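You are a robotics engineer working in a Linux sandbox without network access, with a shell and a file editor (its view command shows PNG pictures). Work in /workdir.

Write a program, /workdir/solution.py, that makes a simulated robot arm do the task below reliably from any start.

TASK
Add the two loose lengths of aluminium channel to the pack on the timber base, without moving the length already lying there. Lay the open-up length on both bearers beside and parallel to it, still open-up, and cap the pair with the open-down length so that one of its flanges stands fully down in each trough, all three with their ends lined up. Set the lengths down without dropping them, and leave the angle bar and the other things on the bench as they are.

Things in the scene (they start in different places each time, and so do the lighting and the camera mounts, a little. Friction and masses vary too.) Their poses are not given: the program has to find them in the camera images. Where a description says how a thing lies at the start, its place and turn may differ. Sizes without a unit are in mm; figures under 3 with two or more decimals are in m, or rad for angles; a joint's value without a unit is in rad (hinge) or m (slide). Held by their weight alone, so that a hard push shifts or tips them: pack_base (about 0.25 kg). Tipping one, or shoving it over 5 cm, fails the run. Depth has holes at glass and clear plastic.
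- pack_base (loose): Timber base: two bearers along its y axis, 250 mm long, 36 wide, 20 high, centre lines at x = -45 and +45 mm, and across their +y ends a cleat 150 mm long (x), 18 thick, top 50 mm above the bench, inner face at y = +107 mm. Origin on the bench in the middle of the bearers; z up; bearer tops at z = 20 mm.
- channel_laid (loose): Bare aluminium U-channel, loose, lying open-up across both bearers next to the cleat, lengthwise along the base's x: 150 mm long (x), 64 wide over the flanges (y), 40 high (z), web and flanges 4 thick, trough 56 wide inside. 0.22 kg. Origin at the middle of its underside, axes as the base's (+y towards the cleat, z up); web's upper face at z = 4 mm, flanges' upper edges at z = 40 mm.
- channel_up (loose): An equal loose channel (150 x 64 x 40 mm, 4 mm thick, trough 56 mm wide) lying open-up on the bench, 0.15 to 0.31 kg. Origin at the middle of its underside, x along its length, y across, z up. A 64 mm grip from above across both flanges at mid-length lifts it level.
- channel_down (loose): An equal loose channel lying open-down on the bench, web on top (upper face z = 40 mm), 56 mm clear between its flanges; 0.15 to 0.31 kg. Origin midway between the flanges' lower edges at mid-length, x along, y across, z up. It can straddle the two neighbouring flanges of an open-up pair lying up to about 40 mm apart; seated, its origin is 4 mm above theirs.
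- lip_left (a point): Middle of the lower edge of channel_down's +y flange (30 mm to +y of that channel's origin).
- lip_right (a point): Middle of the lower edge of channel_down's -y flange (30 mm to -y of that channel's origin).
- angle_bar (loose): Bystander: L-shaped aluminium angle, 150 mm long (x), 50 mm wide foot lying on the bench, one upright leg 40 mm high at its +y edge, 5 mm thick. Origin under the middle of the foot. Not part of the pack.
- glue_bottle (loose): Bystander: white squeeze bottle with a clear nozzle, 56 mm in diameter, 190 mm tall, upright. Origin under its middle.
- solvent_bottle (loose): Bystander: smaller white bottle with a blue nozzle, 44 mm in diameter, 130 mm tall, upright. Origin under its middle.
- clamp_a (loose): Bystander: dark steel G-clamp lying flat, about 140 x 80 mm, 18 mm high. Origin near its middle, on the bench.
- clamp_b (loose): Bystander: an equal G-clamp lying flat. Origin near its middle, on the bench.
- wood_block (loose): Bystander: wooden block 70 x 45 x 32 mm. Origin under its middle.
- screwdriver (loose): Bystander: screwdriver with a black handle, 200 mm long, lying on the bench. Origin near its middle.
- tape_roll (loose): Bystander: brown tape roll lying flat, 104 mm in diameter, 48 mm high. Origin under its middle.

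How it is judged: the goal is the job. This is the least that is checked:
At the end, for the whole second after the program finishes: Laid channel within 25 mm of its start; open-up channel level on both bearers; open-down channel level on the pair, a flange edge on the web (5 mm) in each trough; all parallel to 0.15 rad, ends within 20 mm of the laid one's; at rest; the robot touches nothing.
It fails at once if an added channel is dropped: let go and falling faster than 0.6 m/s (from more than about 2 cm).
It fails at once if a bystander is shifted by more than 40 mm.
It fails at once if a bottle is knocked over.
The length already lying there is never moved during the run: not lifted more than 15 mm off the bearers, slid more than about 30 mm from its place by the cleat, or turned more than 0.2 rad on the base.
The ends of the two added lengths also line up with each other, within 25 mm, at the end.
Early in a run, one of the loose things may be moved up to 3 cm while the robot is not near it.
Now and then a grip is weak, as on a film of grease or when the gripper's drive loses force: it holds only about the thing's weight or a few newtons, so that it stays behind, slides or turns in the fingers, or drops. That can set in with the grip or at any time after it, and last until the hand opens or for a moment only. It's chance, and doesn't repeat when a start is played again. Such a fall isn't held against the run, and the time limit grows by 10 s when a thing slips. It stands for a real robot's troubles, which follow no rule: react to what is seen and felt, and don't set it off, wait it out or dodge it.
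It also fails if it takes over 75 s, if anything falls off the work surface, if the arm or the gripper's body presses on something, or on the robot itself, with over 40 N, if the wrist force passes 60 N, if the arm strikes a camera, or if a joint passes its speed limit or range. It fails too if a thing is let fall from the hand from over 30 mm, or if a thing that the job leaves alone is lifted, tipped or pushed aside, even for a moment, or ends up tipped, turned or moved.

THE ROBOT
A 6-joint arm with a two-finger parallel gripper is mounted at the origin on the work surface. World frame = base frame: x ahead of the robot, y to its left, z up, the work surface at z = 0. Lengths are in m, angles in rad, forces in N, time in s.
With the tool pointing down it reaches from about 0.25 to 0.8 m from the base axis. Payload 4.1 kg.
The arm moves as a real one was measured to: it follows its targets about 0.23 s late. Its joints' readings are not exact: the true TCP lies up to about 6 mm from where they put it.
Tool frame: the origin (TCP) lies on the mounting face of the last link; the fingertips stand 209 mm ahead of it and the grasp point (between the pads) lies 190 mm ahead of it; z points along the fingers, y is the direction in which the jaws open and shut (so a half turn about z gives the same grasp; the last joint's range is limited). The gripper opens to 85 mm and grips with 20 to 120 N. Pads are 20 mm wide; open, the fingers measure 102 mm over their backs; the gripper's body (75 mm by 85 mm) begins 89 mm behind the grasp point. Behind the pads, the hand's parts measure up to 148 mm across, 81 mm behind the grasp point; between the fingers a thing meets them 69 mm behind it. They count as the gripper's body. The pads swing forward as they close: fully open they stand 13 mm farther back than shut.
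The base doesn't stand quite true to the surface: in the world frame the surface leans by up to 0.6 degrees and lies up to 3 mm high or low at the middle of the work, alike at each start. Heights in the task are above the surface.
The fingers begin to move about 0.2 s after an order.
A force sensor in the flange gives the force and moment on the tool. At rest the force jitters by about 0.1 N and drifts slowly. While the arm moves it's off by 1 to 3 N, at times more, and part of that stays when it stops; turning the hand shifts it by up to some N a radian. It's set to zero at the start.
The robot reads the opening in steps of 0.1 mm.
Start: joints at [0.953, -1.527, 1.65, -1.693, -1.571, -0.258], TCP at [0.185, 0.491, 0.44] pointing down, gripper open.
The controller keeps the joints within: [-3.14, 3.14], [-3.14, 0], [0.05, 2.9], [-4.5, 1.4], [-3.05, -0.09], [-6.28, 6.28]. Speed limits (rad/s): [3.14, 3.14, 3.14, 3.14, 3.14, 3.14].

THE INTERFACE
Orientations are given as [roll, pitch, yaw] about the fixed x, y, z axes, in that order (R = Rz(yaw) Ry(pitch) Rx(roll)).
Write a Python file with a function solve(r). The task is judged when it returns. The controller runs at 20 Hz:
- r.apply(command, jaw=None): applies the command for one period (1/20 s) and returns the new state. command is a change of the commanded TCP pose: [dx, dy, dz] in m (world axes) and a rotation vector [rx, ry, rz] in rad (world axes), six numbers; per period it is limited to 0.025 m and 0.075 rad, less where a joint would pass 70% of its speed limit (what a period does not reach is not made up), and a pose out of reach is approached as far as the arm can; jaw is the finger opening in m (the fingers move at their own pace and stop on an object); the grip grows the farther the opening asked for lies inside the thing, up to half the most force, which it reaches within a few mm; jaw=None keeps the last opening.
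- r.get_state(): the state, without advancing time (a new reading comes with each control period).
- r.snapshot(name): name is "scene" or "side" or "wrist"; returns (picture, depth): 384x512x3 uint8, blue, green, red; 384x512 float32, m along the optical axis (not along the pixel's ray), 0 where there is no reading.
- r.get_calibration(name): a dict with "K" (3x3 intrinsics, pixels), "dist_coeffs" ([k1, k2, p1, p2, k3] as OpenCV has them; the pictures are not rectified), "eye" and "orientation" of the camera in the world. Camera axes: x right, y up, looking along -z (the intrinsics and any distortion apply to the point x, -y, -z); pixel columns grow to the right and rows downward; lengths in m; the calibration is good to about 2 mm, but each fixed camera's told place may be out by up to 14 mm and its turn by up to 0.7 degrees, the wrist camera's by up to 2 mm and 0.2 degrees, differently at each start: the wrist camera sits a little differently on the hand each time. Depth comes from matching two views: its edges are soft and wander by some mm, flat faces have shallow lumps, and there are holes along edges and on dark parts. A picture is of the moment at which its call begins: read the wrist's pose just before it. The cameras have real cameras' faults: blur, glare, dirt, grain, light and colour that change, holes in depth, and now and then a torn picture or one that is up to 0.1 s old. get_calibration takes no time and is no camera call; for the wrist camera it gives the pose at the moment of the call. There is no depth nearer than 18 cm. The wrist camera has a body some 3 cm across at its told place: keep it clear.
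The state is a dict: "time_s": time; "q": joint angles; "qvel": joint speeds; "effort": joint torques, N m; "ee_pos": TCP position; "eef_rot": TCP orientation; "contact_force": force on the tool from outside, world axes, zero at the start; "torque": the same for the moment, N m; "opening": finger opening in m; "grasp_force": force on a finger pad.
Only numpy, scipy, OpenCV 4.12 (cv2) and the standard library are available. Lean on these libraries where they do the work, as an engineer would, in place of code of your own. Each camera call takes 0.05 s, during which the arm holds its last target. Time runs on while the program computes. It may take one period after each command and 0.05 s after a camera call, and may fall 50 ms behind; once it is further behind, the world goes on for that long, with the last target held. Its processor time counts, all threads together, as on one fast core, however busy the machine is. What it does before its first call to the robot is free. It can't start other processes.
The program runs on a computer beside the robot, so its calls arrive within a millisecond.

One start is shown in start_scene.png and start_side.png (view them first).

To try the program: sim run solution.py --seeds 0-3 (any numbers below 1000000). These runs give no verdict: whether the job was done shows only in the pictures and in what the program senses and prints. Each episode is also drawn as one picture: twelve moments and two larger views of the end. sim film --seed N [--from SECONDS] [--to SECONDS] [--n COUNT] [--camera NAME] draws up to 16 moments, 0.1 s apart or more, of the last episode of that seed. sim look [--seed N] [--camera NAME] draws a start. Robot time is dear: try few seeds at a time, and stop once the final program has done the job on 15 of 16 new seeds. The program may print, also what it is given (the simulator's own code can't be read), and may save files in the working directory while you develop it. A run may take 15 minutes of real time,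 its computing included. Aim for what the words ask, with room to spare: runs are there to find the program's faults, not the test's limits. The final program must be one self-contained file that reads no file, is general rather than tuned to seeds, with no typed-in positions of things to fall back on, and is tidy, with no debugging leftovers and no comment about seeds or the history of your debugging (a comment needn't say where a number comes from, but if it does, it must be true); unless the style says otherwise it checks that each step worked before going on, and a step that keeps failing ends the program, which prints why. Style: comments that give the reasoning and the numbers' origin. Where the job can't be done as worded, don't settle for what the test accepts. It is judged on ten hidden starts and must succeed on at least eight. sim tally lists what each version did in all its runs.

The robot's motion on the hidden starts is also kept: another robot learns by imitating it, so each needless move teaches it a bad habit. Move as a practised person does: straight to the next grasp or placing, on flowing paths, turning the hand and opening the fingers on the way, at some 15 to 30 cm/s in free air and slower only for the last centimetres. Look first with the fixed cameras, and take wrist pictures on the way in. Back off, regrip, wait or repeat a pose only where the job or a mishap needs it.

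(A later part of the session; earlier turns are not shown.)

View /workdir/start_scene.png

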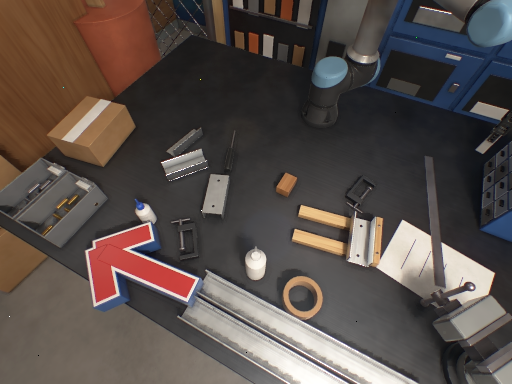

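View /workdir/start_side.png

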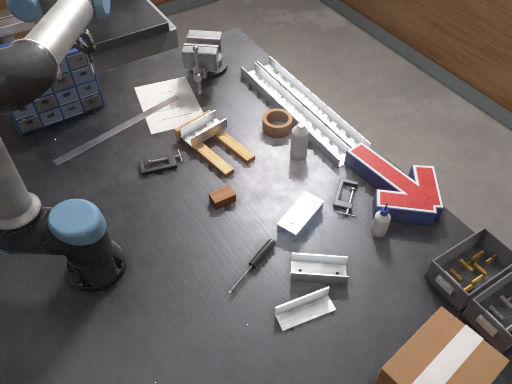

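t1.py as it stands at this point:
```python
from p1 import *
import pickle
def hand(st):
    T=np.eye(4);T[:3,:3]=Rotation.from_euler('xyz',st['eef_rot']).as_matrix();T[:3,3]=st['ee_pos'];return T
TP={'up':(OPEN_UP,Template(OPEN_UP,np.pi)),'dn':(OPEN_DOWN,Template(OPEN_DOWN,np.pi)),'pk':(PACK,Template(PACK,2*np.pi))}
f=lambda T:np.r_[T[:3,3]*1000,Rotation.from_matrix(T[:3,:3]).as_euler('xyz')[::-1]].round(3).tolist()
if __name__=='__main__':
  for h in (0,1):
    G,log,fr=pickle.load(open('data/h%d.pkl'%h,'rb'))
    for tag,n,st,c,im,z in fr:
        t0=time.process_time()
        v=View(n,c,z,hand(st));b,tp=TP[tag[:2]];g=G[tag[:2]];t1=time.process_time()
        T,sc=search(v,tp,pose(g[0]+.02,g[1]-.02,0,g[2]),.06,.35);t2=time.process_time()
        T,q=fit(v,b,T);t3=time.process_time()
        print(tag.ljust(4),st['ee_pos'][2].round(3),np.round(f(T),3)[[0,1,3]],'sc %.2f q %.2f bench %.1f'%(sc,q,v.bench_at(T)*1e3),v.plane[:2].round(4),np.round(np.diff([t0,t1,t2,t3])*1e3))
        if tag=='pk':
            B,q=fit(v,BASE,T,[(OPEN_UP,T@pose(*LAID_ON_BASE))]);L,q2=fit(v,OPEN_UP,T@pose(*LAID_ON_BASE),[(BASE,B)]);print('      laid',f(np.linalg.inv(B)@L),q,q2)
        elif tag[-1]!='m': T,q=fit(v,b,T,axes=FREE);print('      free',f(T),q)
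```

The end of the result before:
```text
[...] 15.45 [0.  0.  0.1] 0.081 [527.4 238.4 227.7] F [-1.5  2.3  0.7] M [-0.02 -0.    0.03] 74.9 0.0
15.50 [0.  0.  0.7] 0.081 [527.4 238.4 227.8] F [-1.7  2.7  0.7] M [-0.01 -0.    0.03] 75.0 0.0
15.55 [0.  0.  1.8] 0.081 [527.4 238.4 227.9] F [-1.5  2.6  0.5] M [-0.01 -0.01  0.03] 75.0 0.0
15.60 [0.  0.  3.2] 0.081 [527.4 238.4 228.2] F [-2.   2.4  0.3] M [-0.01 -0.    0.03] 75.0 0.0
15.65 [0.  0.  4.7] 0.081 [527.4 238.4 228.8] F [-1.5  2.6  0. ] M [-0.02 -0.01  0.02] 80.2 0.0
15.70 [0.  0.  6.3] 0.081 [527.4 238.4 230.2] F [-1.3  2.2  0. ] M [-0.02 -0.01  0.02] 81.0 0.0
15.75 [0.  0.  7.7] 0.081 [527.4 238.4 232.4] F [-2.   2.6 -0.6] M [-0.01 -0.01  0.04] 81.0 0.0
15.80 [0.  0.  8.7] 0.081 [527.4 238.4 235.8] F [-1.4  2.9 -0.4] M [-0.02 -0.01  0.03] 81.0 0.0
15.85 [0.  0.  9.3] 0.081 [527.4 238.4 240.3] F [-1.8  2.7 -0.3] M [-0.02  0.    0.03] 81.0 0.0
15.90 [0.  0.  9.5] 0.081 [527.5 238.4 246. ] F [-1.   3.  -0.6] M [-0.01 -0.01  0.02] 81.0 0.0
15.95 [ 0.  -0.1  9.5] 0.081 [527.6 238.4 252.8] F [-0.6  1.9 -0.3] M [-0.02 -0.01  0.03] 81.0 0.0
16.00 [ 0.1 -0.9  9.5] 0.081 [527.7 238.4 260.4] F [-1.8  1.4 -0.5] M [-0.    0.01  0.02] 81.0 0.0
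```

```bash
cd /workdir; sim film --seed 1 --from 8.2 --to 11.2 --n 16 --camera wrist
```

```text
picture: /workdir/pics/part_0_1.png
```

View /workdir/pics/part_0_1.png

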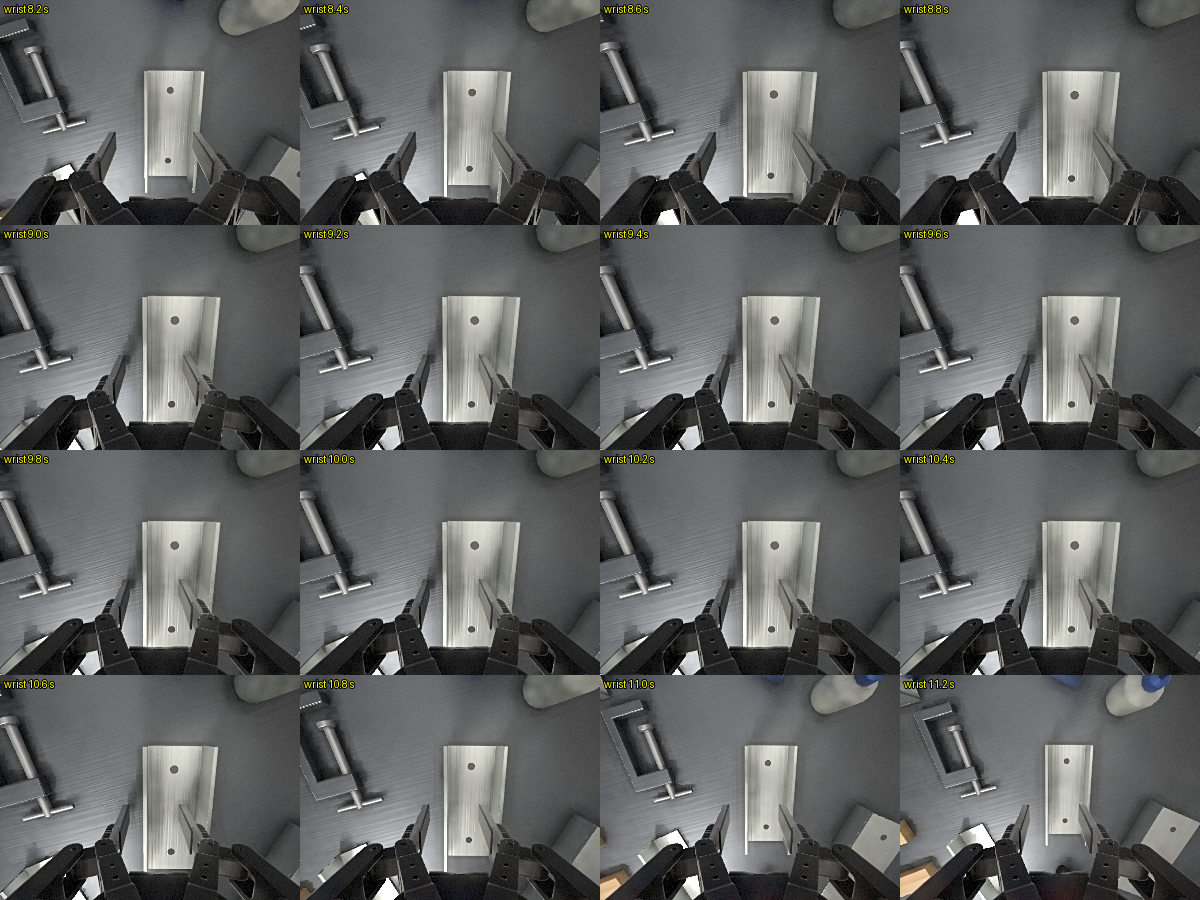

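```bash
cd /workdir; sim film --seed 1 --from 6.6 --to 8.2 --n 16 --camera wrist; cat > t2.py <<'E'
from t1 import *
log,fr=pickle.load(open('data/r13501.pkl','rb'))
for n,st,c,im,z in fr:
    v=View(n,c,z,hand(st) if n=='wrist' else None);b,tp=TP['up']
    T,sc=search(v,tp,pose(.6,-.21,0,2.88),.06,.35);T,q=fit(v,b,T);print(n,st['time_s'],f(T),sc,q)
E
python3 t2.py
```

```text
picture: /workdir/pics/part_1_1.png
scene 0.0 [613.047, -206.367, 0.0, 2.868, 0.0, 0.0] 0.8709529042243958 0.9688128772635815
side 0.05 [592.657, -218.667, 0.0, 2.8, 0.0, 0.0] 0.7717363238334656 0.6794217687074829
wrist 7.025 [597.396, -207.727, 0.0, 2.877, 0.0, 0.0] 0.8736058473587036 0.9968694096601073
wrist 7.275 [597.932, -208.309, 0.0, 2.879, 0.0, 0.0] 0.8261811137199402 0.9961904761904762
wrist 11.325 [589.053, -226.664, 0.0, 2.877, 0.0, 0.0] 0.8070209622383118 0.9854545454545455
scene 11.375 [604.959, -225.642, 0.0, 2.889, 0.0, 0.0] 0.46240103244781494 0.9226044226044227
side 11.425 [585.864, -238.995, 0.0, 2.845, 0.0, 0.0] 0.4042457938194275 0.7409126063418406
```

View /workdir/pics/part_1_1.png

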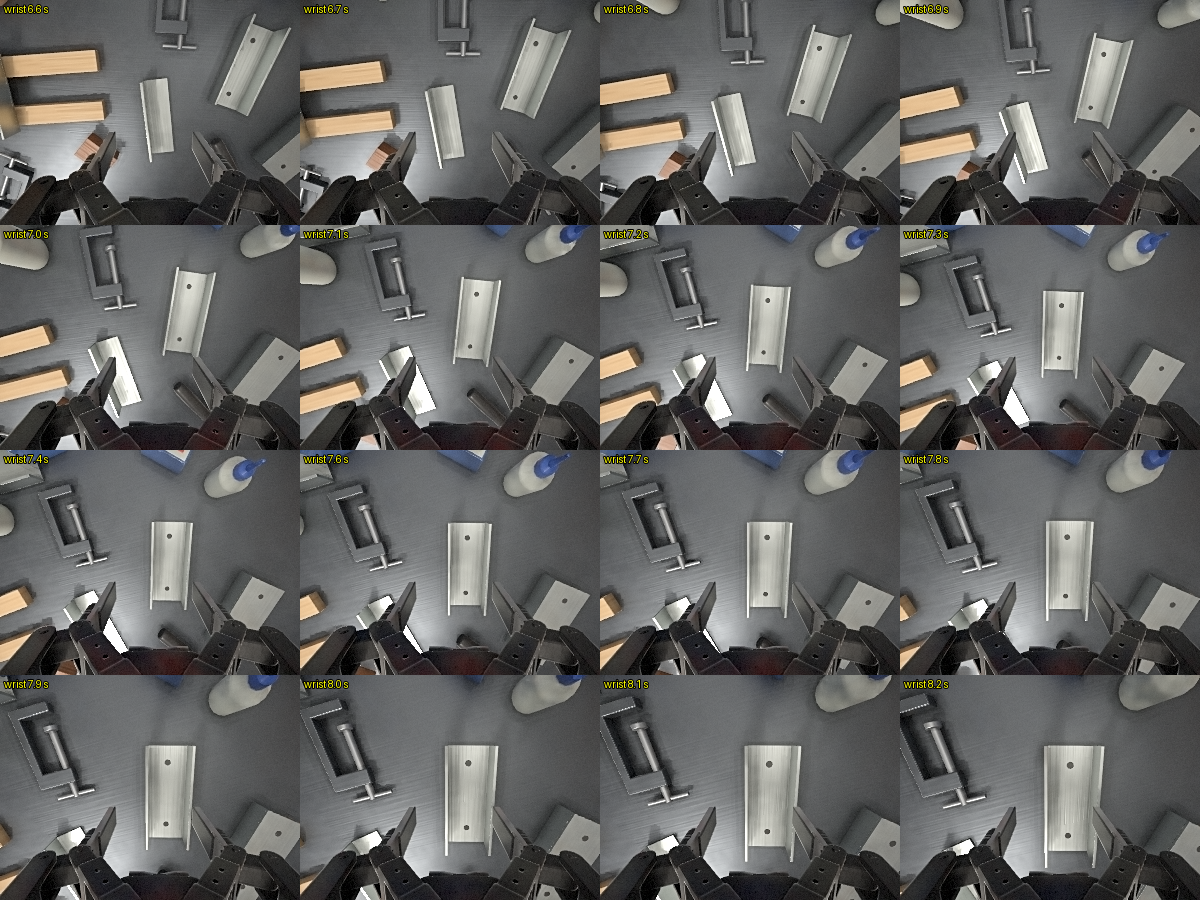

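```bash
cd /workdir; cat > v4.py <<'E'
import pickle,cv2,numpy as np,sys
rows=[]
for a in sys.argv[1:]:
    tag,*ks=a.split(',');log,fr=pickle.load(open('data/r%s.pkl'%tag,'rb'))
    for k in ks:
        n,st,c,im,z=min([x for x in fr if x[0]=='wrist'],key=lambda x:abs(x[1]['time_s']-float(k)))
        zz=cv2.applyColorMap(np.uint8(np.clip((z-.17)/.13,0,1)*255),cv2.COLORMAP_TURBO);zz[z==0]=0
        rows.append(np.vstack([im,zz]))
while len(rows)%3: rows.append(rows[0]*0)
cv2.imwrite('pics/v.png',np.vstack([np.hstack(rows[i:i+3]) for i in range(0,len(rows),3)]))
E
python3 v4.py 25900,12.7,21.3,21.6 95838,13.3,21.3,21.7
```

View /workdir/pics/v.png

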